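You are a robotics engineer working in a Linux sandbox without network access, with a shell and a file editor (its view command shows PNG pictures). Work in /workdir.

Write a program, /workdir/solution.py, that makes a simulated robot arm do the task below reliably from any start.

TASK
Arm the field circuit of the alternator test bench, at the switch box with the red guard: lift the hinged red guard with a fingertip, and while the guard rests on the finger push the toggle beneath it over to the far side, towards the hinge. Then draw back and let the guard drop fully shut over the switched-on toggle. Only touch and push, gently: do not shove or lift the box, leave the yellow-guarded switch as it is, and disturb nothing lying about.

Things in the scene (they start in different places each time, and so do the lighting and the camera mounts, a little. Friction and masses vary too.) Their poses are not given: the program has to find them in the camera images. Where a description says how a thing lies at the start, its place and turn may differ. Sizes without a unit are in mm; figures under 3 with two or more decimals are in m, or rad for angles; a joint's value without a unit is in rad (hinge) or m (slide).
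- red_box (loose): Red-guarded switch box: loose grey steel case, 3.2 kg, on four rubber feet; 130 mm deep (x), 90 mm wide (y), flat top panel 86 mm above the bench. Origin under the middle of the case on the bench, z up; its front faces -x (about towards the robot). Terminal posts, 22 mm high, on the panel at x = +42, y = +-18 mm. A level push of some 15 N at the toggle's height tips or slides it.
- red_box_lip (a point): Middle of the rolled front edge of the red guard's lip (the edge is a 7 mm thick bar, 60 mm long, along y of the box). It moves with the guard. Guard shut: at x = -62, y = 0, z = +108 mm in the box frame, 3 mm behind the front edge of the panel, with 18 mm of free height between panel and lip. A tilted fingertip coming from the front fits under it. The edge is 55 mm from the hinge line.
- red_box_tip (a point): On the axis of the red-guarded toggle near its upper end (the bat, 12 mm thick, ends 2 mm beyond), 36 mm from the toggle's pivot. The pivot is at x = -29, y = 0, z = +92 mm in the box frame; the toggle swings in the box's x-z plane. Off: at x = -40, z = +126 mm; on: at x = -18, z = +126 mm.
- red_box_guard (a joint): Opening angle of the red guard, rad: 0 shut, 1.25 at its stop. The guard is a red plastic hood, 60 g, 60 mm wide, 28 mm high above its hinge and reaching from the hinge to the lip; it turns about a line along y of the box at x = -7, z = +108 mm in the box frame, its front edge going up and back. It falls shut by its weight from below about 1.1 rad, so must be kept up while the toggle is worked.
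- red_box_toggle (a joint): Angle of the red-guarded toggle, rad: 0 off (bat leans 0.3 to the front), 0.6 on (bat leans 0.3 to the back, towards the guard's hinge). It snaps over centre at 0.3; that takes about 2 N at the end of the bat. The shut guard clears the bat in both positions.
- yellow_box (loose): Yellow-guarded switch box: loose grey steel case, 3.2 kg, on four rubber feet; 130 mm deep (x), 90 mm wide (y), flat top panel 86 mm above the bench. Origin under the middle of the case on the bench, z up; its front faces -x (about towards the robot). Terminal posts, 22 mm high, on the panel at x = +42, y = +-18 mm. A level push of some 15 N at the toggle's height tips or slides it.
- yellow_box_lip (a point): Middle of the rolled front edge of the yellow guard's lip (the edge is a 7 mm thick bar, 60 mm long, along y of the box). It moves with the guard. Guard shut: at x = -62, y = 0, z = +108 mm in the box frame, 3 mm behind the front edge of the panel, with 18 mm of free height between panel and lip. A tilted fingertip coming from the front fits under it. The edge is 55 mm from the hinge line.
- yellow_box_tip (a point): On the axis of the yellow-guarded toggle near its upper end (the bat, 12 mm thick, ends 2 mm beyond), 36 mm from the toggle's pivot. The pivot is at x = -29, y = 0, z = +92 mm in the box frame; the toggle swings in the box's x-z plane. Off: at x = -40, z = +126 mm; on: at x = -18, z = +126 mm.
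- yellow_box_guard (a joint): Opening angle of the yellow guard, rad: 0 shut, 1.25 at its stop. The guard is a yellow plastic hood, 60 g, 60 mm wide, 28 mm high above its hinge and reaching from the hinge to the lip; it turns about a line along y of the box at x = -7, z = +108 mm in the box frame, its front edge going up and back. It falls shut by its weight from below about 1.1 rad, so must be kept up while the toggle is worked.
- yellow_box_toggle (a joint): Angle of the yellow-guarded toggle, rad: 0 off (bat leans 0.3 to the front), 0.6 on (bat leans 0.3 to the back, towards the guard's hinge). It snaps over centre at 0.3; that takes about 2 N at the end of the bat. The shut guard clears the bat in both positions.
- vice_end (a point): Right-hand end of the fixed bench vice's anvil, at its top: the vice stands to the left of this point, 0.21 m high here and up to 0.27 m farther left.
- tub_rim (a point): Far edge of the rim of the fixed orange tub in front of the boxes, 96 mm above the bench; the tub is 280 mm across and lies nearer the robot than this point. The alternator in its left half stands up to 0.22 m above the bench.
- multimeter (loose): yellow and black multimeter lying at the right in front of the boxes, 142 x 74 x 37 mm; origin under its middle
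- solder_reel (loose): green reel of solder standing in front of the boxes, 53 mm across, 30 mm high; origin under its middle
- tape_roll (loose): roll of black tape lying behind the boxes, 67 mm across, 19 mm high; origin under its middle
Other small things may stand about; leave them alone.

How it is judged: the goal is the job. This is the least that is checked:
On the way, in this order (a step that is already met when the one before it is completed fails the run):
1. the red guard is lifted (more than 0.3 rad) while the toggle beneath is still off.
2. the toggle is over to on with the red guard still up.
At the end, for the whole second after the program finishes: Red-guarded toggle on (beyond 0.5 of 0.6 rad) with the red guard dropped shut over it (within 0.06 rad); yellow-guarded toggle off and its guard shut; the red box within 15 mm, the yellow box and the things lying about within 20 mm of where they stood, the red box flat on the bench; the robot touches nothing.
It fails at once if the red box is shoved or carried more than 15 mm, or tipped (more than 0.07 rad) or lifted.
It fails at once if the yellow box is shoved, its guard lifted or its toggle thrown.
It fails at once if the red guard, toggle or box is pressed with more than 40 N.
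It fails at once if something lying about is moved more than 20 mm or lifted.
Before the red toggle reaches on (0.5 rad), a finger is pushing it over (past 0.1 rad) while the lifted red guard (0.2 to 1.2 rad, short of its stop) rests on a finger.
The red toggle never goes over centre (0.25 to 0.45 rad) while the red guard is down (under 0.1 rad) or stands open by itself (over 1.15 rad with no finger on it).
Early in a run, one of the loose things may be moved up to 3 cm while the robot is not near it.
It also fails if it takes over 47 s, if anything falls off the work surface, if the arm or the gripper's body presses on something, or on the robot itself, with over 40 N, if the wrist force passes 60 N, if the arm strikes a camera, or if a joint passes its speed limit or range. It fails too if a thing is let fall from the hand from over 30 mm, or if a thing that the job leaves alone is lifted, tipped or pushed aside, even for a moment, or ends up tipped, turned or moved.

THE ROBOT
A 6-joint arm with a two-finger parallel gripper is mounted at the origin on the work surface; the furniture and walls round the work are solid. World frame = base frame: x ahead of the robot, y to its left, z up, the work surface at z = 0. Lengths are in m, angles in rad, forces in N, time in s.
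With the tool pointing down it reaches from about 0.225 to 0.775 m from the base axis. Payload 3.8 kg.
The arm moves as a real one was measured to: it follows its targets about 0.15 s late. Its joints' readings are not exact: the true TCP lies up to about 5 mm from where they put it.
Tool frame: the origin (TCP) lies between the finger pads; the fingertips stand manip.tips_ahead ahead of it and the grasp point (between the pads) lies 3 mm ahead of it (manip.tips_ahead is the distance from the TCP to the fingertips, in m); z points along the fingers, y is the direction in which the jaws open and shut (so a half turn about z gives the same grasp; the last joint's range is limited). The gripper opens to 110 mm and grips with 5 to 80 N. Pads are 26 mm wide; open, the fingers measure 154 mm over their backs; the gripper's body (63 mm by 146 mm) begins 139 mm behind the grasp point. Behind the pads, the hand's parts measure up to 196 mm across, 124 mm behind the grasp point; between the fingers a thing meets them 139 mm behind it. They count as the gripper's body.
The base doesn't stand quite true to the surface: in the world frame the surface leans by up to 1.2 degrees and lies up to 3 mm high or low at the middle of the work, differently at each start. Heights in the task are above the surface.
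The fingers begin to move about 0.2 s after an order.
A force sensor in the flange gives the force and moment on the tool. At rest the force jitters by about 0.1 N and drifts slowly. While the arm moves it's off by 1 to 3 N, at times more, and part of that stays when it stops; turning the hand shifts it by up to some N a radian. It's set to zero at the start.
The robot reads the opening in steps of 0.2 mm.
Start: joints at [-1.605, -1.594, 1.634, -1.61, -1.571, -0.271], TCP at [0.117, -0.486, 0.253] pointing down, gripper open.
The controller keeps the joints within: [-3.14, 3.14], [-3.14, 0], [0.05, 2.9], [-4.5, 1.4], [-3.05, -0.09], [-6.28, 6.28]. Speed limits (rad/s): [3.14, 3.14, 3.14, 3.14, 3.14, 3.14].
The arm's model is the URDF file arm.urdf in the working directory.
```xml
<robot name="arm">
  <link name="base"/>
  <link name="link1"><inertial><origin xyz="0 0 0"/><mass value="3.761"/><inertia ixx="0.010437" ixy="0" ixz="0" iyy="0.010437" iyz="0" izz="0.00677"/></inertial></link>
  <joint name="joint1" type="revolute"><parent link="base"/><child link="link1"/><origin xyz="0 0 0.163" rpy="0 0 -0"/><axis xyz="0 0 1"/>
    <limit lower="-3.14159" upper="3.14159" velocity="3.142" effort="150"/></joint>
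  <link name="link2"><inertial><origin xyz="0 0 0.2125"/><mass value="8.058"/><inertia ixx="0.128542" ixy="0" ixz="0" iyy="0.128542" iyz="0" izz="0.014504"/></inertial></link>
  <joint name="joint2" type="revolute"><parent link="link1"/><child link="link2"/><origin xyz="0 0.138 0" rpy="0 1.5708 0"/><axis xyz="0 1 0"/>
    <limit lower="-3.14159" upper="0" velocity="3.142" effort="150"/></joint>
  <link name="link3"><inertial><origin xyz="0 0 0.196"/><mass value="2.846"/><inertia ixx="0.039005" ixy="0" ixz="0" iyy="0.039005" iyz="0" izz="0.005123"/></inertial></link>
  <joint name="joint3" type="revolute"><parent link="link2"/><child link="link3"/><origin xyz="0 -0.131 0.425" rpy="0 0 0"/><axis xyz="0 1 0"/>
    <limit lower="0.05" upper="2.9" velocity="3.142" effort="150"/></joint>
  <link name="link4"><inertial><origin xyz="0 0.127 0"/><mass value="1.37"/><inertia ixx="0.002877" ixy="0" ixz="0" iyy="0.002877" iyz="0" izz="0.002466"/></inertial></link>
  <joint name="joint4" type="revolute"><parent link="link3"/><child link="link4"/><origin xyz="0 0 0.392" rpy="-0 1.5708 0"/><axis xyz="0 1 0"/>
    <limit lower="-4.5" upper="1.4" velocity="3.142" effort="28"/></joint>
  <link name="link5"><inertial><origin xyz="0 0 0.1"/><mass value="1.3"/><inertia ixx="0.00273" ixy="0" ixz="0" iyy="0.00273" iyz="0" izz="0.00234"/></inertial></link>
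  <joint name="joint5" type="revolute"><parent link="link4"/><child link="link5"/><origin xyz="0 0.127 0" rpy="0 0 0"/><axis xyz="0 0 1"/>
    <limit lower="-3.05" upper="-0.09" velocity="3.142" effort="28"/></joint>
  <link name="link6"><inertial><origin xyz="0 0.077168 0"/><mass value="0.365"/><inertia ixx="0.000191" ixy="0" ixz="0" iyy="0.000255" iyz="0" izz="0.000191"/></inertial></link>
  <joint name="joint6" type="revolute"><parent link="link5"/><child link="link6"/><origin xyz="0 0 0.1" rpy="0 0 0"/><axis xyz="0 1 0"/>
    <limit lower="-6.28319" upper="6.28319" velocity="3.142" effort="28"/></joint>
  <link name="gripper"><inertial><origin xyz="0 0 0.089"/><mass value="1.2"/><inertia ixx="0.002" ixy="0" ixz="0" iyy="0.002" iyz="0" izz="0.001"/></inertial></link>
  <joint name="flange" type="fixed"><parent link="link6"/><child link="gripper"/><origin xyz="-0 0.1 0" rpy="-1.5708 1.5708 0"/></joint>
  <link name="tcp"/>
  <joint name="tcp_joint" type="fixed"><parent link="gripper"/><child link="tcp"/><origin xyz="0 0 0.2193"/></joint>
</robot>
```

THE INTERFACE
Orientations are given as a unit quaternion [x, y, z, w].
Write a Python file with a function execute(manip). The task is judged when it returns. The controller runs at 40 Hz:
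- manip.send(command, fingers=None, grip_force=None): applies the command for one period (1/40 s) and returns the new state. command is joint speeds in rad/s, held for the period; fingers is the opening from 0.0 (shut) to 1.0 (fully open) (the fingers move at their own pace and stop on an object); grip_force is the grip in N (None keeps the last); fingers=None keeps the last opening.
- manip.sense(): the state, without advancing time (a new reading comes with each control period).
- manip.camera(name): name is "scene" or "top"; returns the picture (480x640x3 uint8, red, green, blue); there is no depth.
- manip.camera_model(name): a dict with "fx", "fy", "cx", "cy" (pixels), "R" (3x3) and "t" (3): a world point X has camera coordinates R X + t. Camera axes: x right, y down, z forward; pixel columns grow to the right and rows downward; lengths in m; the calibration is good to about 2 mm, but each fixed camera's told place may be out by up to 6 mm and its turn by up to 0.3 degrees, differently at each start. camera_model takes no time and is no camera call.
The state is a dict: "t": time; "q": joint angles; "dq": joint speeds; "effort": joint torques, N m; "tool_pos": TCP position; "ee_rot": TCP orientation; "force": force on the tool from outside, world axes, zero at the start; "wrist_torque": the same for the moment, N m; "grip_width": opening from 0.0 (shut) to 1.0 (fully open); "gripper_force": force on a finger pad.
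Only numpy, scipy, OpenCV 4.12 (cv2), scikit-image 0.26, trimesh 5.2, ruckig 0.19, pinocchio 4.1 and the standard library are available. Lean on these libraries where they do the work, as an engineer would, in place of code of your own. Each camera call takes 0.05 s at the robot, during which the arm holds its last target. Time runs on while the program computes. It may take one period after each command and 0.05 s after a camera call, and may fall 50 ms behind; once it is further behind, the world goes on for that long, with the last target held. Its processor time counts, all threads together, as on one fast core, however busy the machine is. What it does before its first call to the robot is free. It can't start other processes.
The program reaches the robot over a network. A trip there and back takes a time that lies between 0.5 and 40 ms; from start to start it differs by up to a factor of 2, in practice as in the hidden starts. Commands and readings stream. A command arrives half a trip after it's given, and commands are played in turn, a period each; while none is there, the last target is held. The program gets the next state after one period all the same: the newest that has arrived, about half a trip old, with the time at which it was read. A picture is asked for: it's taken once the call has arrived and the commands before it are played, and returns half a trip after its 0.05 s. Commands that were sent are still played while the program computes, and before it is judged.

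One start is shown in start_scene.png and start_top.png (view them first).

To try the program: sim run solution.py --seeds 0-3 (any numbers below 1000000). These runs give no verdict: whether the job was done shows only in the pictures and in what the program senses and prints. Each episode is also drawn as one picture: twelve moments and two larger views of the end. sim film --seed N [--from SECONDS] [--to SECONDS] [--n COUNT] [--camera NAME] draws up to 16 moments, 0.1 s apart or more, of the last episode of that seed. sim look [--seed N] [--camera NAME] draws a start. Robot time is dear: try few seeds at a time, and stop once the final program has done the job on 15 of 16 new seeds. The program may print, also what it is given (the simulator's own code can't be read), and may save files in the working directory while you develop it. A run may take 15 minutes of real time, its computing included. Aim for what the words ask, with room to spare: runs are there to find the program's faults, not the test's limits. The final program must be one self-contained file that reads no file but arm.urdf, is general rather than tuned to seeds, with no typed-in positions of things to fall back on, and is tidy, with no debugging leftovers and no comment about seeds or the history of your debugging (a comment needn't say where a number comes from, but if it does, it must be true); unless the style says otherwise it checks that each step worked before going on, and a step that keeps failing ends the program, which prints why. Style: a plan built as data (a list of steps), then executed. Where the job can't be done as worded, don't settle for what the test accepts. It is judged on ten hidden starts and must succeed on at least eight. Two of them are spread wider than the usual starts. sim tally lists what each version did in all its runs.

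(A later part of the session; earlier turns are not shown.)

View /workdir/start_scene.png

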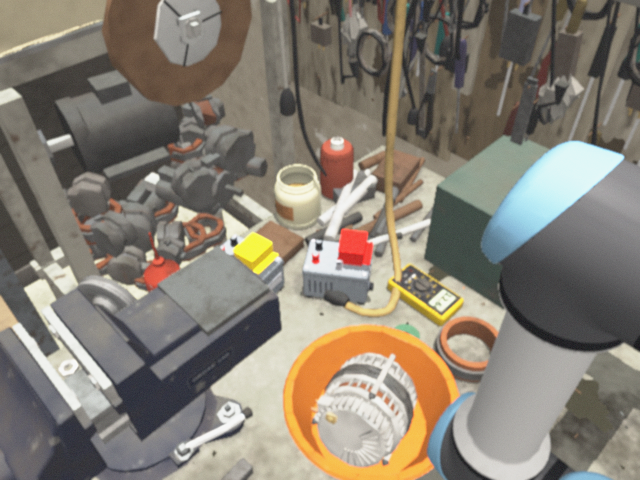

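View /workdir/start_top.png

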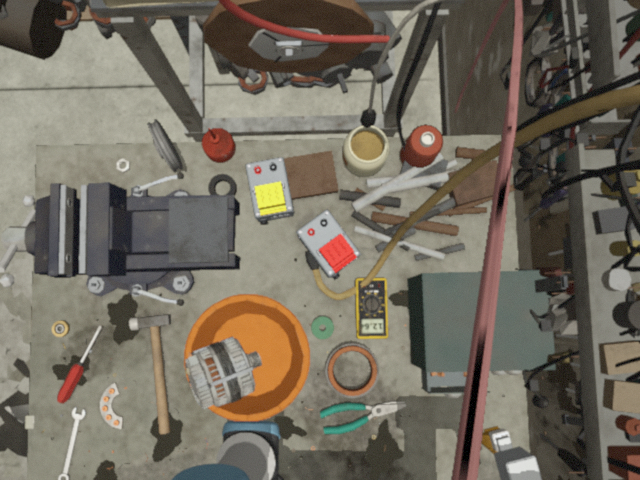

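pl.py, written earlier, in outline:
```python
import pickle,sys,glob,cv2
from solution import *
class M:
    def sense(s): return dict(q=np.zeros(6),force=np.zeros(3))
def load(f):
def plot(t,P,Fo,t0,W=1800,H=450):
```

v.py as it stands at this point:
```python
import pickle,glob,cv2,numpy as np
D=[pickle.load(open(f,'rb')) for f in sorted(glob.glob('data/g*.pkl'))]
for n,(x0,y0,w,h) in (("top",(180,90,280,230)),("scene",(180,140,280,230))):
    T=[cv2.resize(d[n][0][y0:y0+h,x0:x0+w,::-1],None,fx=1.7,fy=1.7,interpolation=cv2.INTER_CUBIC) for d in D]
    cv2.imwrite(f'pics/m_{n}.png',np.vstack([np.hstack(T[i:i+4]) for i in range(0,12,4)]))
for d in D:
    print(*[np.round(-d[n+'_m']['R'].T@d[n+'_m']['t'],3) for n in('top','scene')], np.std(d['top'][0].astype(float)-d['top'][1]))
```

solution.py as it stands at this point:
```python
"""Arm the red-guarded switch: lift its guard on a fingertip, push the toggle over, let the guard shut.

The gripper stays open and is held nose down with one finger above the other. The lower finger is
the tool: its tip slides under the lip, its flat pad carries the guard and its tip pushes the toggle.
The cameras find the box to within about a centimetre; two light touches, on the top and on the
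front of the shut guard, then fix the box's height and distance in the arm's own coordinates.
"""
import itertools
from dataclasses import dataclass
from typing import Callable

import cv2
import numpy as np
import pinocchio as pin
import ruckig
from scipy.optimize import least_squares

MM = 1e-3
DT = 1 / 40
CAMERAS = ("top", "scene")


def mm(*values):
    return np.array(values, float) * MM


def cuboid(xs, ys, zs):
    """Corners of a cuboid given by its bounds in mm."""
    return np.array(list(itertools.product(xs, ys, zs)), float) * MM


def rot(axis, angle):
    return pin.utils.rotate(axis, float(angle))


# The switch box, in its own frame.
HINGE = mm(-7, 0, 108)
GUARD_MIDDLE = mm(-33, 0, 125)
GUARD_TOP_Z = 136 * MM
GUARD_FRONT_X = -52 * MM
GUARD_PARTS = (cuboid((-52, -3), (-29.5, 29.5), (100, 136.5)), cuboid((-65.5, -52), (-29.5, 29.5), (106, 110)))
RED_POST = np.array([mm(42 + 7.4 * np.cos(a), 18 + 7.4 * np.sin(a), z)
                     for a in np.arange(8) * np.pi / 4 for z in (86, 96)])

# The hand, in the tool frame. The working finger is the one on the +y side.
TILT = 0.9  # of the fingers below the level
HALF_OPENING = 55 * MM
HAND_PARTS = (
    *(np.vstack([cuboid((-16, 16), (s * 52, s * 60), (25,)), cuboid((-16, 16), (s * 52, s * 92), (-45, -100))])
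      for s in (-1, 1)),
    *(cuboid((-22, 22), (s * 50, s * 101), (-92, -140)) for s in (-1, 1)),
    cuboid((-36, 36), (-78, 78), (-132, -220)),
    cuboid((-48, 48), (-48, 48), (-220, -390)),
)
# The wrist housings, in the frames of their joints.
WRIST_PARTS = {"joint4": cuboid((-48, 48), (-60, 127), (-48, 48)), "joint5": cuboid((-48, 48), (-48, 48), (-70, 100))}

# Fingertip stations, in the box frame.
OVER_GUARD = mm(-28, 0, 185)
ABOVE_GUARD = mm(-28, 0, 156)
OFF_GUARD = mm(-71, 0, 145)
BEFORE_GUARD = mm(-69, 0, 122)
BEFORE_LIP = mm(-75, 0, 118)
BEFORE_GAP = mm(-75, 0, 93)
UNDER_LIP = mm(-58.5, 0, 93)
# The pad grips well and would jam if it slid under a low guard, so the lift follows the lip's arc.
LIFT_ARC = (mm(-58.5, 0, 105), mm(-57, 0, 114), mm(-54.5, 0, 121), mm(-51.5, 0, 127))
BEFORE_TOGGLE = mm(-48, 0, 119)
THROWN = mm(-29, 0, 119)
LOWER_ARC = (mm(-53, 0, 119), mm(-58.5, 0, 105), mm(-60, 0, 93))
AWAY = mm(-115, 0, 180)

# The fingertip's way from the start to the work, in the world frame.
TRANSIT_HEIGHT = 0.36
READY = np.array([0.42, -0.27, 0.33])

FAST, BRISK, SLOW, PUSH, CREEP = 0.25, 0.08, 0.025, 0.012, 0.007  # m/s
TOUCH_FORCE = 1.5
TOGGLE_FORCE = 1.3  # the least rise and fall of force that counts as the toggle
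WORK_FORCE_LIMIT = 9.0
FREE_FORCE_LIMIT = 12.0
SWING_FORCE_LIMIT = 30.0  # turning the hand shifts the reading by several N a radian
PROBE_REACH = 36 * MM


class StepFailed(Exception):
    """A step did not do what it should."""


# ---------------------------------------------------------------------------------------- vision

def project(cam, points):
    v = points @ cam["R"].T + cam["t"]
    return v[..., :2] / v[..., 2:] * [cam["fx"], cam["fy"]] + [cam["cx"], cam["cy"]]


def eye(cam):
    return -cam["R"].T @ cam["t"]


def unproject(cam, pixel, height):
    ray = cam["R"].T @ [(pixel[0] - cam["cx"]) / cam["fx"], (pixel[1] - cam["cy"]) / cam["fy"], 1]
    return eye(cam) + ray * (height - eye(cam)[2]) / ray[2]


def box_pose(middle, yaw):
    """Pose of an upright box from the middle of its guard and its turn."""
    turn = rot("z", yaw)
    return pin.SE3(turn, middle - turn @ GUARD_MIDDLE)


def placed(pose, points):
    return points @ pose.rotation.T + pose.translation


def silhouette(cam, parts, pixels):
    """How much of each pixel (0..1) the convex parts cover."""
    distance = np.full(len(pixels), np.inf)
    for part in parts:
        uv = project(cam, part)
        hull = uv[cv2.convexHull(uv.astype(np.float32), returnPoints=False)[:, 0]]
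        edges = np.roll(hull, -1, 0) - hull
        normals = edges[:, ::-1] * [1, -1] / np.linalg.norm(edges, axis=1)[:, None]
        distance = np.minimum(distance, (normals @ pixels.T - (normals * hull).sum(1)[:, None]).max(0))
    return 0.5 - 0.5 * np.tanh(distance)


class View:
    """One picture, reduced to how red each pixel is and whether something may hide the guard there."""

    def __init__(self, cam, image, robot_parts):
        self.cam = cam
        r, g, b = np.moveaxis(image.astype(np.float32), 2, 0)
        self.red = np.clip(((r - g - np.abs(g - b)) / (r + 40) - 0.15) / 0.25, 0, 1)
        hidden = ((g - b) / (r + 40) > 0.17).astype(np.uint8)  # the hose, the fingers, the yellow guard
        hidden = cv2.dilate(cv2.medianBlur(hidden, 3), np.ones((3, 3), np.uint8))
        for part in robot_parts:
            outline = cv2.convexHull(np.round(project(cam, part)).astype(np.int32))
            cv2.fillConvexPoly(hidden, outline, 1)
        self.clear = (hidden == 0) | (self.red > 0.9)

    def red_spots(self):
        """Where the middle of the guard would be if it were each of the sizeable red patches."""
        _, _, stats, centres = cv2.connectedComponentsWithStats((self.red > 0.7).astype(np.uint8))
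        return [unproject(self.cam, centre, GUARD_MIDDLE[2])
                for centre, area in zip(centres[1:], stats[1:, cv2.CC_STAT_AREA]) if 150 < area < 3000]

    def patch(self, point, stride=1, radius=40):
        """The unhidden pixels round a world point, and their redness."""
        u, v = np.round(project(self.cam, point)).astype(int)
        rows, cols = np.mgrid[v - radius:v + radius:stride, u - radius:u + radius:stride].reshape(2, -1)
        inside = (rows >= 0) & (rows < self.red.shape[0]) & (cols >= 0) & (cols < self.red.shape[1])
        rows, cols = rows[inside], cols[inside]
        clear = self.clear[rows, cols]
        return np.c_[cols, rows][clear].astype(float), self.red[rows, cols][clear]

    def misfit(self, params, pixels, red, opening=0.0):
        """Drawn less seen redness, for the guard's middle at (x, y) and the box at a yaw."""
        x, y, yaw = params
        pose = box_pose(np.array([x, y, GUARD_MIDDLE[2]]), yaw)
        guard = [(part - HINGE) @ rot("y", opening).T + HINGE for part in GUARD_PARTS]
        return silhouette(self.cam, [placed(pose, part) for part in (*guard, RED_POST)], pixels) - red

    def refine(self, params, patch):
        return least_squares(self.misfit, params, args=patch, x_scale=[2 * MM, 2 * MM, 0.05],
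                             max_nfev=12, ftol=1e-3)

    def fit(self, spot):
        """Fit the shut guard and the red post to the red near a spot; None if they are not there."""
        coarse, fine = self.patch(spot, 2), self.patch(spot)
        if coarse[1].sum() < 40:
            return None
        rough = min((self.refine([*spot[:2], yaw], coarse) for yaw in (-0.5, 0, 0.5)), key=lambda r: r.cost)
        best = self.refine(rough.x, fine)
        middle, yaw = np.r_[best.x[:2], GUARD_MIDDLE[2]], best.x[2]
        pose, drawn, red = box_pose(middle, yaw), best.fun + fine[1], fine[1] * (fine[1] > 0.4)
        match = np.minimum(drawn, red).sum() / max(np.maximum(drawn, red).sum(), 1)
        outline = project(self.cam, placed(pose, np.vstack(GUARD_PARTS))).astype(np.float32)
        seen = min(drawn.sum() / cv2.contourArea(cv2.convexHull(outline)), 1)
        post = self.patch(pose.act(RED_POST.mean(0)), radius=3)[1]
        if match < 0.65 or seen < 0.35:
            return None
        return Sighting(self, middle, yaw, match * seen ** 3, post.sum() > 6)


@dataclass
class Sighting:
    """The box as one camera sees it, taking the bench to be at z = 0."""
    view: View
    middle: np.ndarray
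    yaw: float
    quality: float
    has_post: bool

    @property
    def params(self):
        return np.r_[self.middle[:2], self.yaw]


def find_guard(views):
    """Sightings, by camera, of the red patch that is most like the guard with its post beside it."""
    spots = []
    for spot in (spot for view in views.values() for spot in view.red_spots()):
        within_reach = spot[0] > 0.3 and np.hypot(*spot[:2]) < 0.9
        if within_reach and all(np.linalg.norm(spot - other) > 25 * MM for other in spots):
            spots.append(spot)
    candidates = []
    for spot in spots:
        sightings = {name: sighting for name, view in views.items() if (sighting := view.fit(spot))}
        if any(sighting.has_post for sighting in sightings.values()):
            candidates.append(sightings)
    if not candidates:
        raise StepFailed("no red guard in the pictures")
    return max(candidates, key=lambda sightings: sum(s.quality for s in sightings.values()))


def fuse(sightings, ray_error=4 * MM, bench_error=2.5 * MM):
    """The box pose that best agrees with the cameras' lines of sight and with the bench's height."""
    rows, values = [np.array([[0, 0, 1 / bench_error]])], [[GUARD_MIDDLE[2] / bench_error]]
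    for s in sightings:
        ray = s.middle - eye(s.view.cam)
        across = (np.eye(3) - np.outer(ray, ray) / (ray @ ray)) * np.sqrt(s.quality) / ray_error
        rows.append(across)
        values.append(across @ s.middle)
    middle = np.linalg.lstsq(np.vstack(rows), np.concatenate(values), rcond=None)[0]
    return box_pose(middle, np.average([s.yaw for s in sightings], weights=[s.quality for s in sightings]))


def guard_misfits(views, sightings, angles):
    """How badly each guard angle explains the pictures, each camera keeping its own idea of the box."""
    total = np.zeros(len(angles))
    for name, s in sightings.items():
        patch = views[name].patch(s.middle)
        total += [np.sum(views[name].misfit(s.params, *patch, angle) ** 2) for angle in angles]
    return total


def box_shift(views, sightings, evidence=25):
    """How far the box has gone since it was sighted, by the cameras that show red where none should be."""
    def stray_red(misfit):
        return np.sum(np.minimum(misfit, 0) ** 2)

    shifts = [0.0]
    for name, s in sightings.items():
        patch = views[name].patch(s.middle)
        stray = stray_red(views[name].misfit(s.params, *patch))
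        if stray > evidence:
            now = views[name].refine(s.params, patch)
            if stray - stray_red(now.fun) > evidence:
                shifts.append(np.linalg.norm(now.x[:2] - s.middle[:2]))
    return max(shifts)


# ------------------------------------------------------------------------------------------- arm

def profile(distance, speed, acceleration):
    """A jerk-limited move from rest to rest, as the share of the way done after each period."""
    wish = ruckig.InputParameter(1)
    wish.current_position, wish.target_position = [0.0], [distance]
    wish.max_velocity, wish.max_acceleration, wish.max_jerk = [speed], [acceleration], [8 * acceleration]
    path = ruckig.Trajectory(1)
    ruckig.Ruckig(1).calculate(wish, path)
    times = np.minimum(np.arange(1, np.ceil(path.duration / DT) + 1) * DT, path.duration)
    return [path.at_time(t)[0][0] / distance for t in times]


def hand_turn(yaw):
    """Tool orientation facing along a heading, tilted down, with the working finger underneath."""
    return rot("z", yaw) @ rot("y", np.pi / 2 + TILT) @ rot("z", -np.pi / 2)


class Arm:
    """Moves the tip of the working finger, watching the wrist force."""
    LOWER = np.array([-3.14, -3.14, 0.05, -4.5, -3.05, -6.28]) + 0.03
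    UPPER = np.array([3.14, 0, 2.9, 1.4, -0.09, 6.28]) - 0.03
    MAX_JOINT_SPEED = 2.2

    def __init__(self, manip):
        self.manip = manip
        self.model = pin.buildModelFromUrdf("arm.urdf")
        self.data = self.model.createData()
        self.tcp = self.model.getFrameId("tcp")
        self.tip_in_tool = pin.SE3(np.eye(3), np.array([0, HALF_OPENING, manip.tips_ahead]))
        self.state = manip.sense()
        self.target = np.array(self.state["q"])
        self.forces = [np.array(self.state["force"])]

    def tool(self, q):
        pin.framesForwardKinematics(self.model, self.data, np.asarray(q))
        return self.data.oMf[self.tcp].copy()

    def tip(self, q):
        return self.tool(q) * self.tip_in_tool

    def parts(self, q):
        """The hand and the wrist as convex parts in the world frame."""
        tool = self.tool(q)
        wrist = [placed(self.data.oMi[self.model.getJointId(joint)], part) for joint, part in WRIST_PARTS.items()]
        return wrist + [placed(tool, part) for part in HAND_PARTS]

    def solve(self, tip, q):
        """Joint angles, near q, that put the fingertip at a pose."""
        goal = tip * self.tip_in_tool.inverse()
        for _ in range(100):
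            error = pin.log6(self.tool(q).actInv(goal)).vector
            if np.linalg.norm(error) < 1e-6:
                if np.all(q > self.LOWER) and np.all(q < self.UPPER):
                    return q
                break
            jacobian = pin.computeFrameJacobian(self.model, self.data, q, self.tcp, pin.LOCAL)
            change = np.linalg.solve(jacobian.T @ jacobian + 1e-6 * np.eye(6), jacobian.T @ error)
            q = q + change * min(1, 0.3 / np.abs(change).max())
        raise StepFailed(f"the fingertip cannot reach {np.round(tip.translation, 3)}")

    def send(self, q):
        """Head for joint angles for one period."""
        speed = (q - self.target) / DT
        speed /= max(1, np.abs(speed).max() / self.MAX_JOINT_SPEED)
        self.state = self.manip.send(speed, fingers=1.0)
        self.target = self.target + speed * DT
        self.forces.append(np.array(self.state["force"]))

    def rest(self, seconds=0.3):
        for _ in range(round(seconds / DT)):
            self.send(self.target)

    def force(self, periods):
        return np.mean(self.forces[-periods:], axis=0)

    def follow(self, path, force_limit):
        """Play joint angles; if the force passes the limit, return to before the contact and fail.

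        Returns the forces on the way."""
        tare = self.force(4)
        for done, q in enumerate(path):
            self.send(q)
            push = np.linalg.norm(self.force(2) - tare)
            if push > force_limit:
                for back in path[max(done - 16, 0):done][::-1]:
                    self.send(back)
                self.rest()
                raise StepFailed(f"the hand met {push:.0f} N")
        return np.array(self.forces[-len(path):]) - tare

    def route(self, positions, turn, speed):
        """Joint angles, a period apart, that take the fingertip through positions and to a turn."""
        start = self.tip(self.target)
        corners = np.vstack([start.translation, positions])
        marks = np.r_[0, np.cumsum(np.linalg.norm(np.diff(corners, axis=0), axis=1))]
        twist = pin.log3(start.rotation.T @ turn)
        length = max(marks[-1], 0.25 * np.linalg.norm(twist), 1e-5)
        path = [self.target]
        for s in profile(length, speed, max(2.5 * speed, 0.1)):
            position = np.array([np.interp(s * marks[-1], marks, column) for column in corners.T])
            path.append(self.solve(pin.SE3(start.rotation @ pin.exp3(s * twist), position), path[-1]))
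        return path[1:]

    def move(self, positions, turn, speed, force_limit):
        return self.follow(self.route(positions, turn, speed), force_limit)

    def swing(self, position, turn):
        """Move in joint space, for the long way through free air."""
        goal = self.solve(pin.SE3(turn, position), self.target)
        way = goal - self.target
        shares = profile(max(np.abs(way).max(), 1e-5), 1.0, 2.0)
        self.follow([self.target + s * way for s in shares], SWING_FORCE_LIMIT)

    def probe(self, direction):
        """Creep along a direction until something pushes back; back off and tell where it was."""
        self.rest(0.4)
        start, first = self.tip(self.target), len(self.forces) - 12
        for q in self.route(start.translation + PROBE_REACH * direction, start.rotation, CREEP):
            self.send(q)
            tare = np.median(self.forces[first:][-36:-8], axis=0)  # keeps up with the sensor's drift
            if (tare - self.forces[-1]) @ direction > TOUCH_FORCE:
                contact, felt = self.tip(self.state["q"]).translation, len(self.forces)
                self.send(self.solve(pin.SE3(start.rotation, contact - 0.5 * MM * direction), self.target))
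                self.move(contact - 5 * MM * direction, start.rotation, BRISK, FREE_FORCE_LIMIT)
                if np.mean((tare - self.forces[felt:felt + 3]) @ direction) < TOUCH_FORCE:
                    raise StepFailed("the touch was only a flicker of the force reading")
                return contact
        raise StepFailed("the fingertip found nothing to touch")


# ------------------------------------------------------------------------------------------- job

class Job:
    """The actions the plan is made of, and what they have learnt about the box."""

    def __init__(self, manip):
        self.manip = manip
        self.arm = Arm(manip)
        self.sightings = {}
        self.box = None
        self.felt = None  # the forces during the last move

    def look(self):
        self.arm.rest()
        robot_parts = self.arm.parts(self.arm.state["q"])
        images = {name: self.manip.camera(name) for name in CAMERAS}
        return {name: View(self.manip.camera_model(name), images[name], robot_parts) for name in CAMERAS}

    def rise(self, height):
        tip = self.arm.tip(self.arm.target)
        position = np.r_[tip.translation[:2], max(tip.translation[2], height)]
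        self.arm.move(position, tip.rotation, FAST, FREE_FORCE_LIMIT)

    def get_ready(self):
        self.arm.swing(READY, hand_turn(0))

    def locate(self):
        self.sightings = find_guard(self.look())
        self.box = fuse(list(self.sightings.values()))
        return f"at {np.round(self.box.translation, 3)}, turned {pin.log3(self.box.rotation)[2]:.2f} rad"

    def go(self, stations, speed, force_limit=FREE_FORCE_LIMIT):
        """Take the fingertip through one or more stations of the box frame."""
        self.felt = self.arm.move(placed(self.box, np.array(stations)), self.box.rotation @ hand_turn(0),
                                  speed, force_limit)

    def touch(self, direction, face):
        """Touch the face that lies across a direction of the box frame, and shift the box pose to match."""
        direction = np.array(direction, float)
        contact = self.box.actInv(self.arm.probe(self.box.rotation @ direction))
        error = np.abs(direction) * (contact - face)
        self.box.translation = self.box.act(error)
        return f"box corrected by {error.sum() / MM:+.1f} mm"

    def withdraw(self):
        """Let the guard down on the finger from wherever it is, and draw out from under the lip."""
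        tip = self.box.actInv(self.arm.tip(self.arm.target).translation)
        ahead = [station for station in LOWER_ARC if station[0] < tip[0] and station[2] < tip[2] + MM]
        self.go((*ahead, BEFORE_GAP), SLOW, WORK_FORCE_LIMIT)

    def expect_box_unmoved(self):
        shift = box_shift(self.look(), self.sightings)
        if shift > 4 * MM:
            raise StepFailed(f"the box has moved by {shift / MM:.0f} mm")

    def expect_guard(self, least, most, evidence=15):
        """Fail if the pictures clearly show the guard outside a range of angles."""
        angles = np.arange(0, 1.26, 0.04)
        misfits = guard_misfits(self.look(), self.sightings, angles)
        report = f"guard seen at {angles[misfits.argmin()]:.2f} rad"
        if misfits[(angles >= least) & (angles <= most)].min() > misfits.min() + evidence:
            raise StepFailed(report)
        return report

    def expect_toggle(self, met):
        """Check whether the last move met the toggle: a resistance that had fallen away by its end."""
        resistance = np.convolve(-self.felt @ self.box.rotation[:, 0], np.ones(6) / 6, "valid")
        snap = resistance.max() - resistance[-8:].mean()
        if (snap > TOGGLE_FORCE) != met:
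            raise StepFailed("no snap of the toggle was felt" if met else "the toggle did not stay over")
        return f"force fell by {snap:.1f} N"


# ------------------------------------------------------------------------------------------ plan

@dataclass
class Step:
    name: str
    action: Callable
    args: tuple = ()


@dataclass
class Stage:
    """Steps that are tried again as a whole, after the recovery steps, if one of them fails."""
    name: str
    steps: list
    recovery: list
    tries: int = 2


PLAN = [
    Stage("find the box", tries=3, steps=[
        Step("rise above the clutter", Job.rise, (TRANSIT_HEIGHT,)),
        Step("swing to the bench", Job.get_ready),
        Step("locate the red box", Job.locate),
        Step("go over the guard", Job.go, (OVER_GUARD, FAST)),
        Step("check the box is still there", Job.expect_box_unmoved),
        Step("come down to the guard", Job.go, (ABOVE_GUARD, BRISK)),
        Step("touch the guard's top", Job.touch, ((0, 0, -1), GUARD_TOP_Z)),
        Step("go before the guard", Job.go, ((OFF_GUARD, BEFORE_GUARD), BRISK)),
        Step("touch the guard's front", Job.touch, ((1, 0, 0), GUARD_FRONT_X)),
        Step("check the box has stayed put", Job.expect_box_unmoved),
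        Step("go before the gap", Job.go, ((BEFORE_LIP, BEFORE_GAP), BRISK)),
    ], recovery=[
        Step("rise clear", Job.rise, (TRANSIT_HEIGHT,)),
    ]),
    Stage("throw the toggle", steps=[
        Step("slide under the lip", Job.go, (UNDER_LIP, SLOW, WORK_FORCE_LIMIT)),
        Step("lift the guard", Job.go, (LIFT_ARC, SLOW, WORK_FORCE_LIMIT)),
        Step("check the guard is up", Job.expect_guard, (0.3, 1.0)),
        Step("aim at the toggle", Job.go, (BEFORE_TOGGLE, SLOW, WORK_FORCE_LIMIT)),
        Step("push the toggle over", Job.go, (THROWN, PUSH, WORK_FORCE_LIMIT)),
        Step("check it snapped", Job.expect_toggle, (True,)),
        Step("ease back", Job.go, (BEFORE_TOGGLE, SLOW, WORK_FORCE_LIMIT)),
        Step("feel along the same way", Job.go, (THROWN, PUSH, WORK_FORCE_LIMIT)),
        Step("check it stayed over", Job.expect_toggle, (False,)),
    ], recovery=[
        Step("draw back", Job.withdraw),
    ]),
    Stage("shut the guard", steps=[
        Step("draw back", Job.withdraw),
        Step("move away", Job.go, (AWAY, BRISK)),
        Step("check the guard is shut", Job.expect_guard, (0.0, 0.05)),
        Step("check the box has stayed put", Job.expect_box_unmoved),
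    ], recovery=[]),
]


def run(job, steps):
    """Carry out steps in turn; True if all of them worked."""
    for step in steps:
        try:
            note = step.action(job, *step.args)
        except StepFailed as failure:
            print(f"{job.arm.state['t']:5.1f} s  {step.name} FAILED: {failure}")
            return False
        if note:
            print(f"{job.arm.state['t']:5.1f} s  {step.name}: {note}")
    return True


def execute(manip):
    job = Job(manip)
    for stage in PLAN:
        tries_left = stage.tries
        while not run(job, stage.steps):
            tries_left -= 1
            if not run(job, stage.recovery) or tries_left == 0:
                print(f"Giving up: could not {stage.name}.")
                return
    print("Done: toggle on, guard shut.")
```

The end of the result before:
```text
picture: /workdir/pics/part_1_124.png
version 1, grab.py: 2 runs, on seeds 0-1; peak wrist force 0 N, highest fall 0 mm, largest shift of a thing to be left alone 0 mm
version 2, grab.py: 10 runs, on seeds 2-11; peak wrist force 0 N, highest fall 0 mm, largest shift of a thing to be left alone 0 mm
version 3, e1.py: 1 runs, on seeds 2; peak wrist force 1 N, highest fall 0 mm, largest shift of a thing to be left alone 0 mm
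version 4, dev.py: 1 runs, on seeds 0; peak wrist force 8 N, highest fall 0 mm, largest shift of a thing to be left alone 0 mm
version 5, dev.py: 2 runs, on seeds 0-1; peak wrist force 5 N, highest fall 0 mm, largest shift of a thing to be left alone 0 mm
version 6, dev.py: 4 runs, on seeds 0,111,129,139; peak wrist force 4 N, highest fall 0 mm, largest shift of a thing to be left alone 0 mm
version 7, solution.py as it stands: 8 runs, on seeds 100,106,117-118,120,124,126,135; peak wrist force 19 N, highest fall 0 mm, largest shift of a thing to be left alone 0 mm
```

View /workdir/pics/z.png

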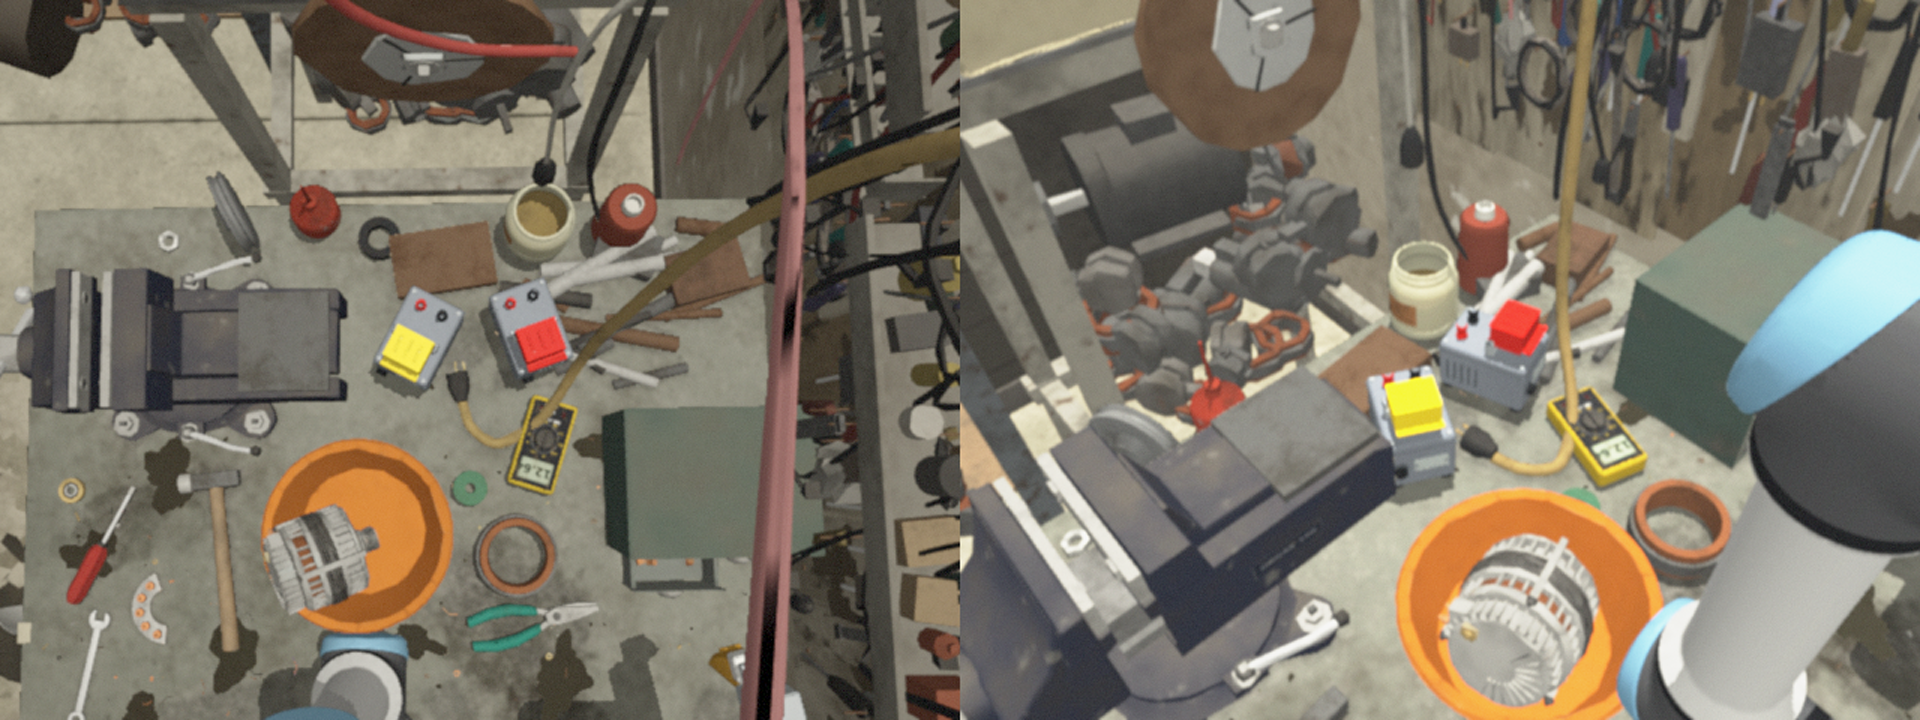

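```bash
cd /workdir; python3 - <<'E'
import pickle,glob
from solution import *
d=pickle.load(open(sorted(glob.glob('data/g*.pkl'))[0],'rb'))
for z in (.16,.18,.2,.22): print(z,unproject(d['top_m'],(416,272.7),z).round(3),unproject(d['scene_m'],(450,187.3),z).round(3))
print(unproject(d['top_m'],(402.5,278),0).round(3),unproject(d['top_m'],(405,360),0).round(3),unproject(d['scene_m'],(436.7,257),0).round(3),unproject(d['scene_m'],(516,309),0).round(3))
print('vice',unproject(d['top_m'],(230,268),.19).round(3),unproject(d['top_m'],(230,195),.19).round(3))
s=open('solution.py').read()
def rep(a,b):
    global s
    assert s.count(a)==1,a
    s=s.replace(a,b)
rep("HALF_OPENING = 55 * MM\n","HALF_OPENING = 55 * MM\nHALF_PAD_WIDTH = 13 * MM\nTAIL_LENGTH = 135 * MM  # this far behind the fingertip, the hand is still as low as the furniture\nMAX_SKEW = 0.45  # the most the hand may be turned away from the box's axis\n")
rep("THROWN = mm(-29, 0, 119)","THROWN = mm(-30, 0, 119)")
rep("AWAY = mm(-115, 0, 180)","AWAY = (mm(-78, 0, 150), mm(-115, 0, 200))")
rep("# Fingertip stations, in the box frame.","# Stations of the fingertip's foremost point, in the box frame.")
rep('''# The fingertip's way from the start to the work, in the world frame.
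''','''# The fixed cell, in the world frame: the fingertip's way from the start to the work, and the lane
# (least and most y) between the cabinet and the vice in which the low tail of the hand is kept.
''')
rep("READY = np.array([0.42, -0.27, 0.33])\n","READY = np.array([0.42, -0.27, 0.33])\nLANE = np.array([-0.325, 0.0])\n")
rep("TOGGLE_FORCE = 1.3  # the least rise and fall","TOGGLE_FORCE = 1.6  # the least fall")
rep('''class Arm:''','''def skew_for(box):
    """The least turn of the hand away from the box's axis that keeps its tail in the lane."""
    yaw = pin.log3(box.rotation)[2]
    most, least = np.arcsin(np.clip((box.act(BEFORE_GAP)[1] - LANE) / TAIL_LENGTH, -1, 1))
    return np.clip(np.clip(yaw, least, most) - yaw, -MAX_SKEW, MAX_SKEW)


class Arm:''')
rep("        self.box = None\n","        self.box = None\n        self.skew = 0.0\n")
rep('''    def look(self):''','''    @property
    def lead(self):
        """How far the leading corner of a skewed fingertip is ahead of its middle, in the box frame."""
        return np.array([HALF_PAD_WIDTH * abs(np.sin(self.skew)), 0, 0])

    def look(self):''')
rep('''        return f"at {np.round(self.box.translation, 3)}, turned {pin.log3(self.box.rotation)[2]:.2f} rad"''','''        self.skew = skew_for(self.box)
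        return (f"at {np.round(self.box.translation, 3)}, turned {pin.log3(self.box.rotation)[2]:.2f} rad, "
                f"hand skewed {self.skew:.2f} rad")''')
rep('''        self.felt = self.arm.move(placed(self.box, np.array(stations)), self.box.rotation @ hand_turn(0),
                                  speed, force_limit)
''','''        self.felt = self.arm.move(placed(self.box, np.array(stations) - self.lead),
                                  self.box.rotation @ hand_turn(self.skew), speed, force_limit)

    def push(self):
        """Take the middle of the fingertip, which is what meets the toggle, past the toggle's centre."""
        self.go(THROWN + self.lead, PUSH, WORK_FORCE_LIMIT)
''')
rep("self.arm.probe(self.box.rotation @ direction))","self.arm.probe(self.box.rotation @ direction)) + self.lead")
rep("self.arm.tip(self.arm.target).translation)\n","self.arm.tip(self.arm.target).translation) + self.lead\n")
rep("a resistance that had fallen away by its end","a resistance that then fell away")
rep("snap = resistance.max() - resistance[-8:].mean()","snap = np.max(np.maximum.accumulate(resistance) - resistance)")
s=s.replace("Job.go, (THROWN, PUSH, WORK_FORCE_LIMIT))","Job.push)")
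open('solution.py','w').write(s)
E
cat solution.py tail.py > dev.py; sim run dev.py --seeds 124,110,118
```

```text
0.16 [ 0.5   -0.366  0.16 ] [ 0.53  -0.406  0.16 ]
0.18 [ 0.499 -0.362  0.18 ] [ 0.518 -0.384  0.18 ]
0.2 [ 0.499 -0.359  0.2  ] [ 0.506 -0.363  0.2  ]
0.22 [ 0.498 -0.355  0.22 ] [ 0.494 -0.342  0.22 ]
[ 0.493 -0.362  0.   ] [ 0.302 -0.362  0.   ] [ 0.503 -0.369 -0.   ] [ 0.306 -0.374  0.   ]
vice [0.516 0.021 0.19 ] [0.667 0.02  0.19 ]
seed 124: ran (33.27 s, 0.32 s of it while the program computed)
  peaks (forces smoothed over 0.04 s; joint_speed as a share of its limit): {'wrist_N': 3.66, 'joint_speed': 0.32}
  printed:
      4.4 s  locate the red box: at [ 0.565 -0.256 -0.001], turned 0.52 rad, hand skewed -0.27 rad
     10.9 s  touch the guard's top: box corrected by +3.3 mm
     15.1 s  touch the guard's front: box corrected by -5.2 mm
     19.7 s  check the guard is up: guard seen at 0.56 rad
     22.6 s  check it snapped: force fell by 3.4 N
     25.9 s  check it stayed over: force fell by 0.5 N
     31.4 s  check the guard is shut: guard seen at 0.00 rad
    Done: toggle on, guard shut.
    data/r1799219826815723952.pkl
seed 110: ran (35.13 s, 0.33 s of it while the program computed)
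  peaks (forces smoothed over 0.04 s; joint_speed as a share of its limit): {'wrist_N': 4.02, 'joint_speed': 0.32}
  printed:
      4.4 s  locate the red box: at [ 0.636 -0.282  0.   ], turned 0.36 rad, hand skewed -0.24 rad
     11.1 s  touch the guard's top: box corrected by +3.7 mm
     17.1 s  touch the guard's front: box corrected by +7.5 mm
     21.7 s  check the guard is up: guard seen at 0.52 rad
     24.6 s  check it snapped: force fell by 3.8 N
     27.9 s  check it stayed over: force fell by 1.0 N
     33.3 s  check the guard is shut: guard seen at 0.00 rad
    Done: toggle on, guard shut.
    data/r1799219825461119270.pkl
seed 118: ran (34.68 s, 0.33 s of it while the program computed)
  peaks (forces smoothed over 0.04 s; joint_speed as a share of its limit): {'wrist_N': 3.86, 'joint_speed': 0.37}
  printed:
      4.4 s  locate the red box: at [ 0.624 -0.311 -0.001], turned -0.55 rad, hand skewed 0.00 rad
     11.2 s  touch the guard's top: box corrected by +2.8 mm
     17.4 s  touch the guard's front: box corrected by +8.9 mm
     22.1 s  check the guard is up: guard seen at 0.60 rad
     24.7 s  check it snapped: force fell by 3.8 N
     27.5 s  check it stayed over: force fell by 0.5 N
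     32.8 s  check the guard is shut: guard seen at 0.00 rad
    Done: toggle on, guard shut.
    data/r1799219824060528296.pkl
seed 110 drawn, picture: /workdir/pics/film_31_110.png
seed 118 drawn, picture: /workdir/pics/film_31_118.png
seed 124 drawn, picture: /workdir/pics/film_31_124.png
3 run
```

```bash
cd /workdir; F=$(ls data/r*|tail -3); OMP_NUM_THREADS=1 python3 t7.py $F; python3 - <<'E'
from pl import *
for f in sorted(glob.glob('data/r*'))[-3:]:
    t,P,Fo,pics,cams,B,log=load(f)
    S=find_guard({n:View(cams[n],im,a.parts(st['q'])) for n,im,st in pics[:2]})
    print({n:((B.actInv(s.middle)*1e3).round(1),round(s.yaw,2),round(s.quality,2)) for n,s in S.items()})
E
python3 pl.py $(ls data/r*|tail -2)
```

View /workdir/pics/z.png

```text
528296.pkl [array([ 0.,  0., 12., 30.]), array([ 0.,  0., 12., 30.])] [(0.04, 1, 12), (0.0, 0, 9), (0.6, 230, -51), (0.0, 0, 22), (0.0, 0, 23)] y err [ -0.9 -44.4]
119270.pkl [array([ 0.,  6., 12., 29.]), array([ 0.,  6., 12., 29.])] [(0.0, 0, 37), (0.0, 0, 36), (0.52, 450, -77), (0.0, 0, 44), (0.0, 0, 44)] y err [-6.8  4.3]
723952.pkl [array([ 0.,  6., 12., 25.]), array([ 0.,  6., 12., 25.])] [(0.0, 0, 26), (0.0, 0, 26), (0.56, 474, -74), (0.0, 0, 30), (0.0, 0, 30)] y err [-0.7 -0.2]
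{'top': (array([-40. ,   0.9, 122.7]), np.float64(-0.56), np.float64(0.91)), 'scene': (array([-4.640e+01, -1.000e-01,  1.227e+02]), np.float64(-0.55), np.float64(0.85))}
{'top': (array([-43.8,  -0.3, 121.1]), np.float64(0.37), np.float64(0.9)), 'scene': (array([-36.1,  -1.1, 121.1]), np.float64(0.35), np.float64(0.77))}
{'top': (array([-27.3,  -3.4, 122.4]), np.float64(0.5), np.float64(0.59)), 'scene': (array([-28.5,   5.2, 122.4]), np.float64(0.52), np.float64(0.87))}
```

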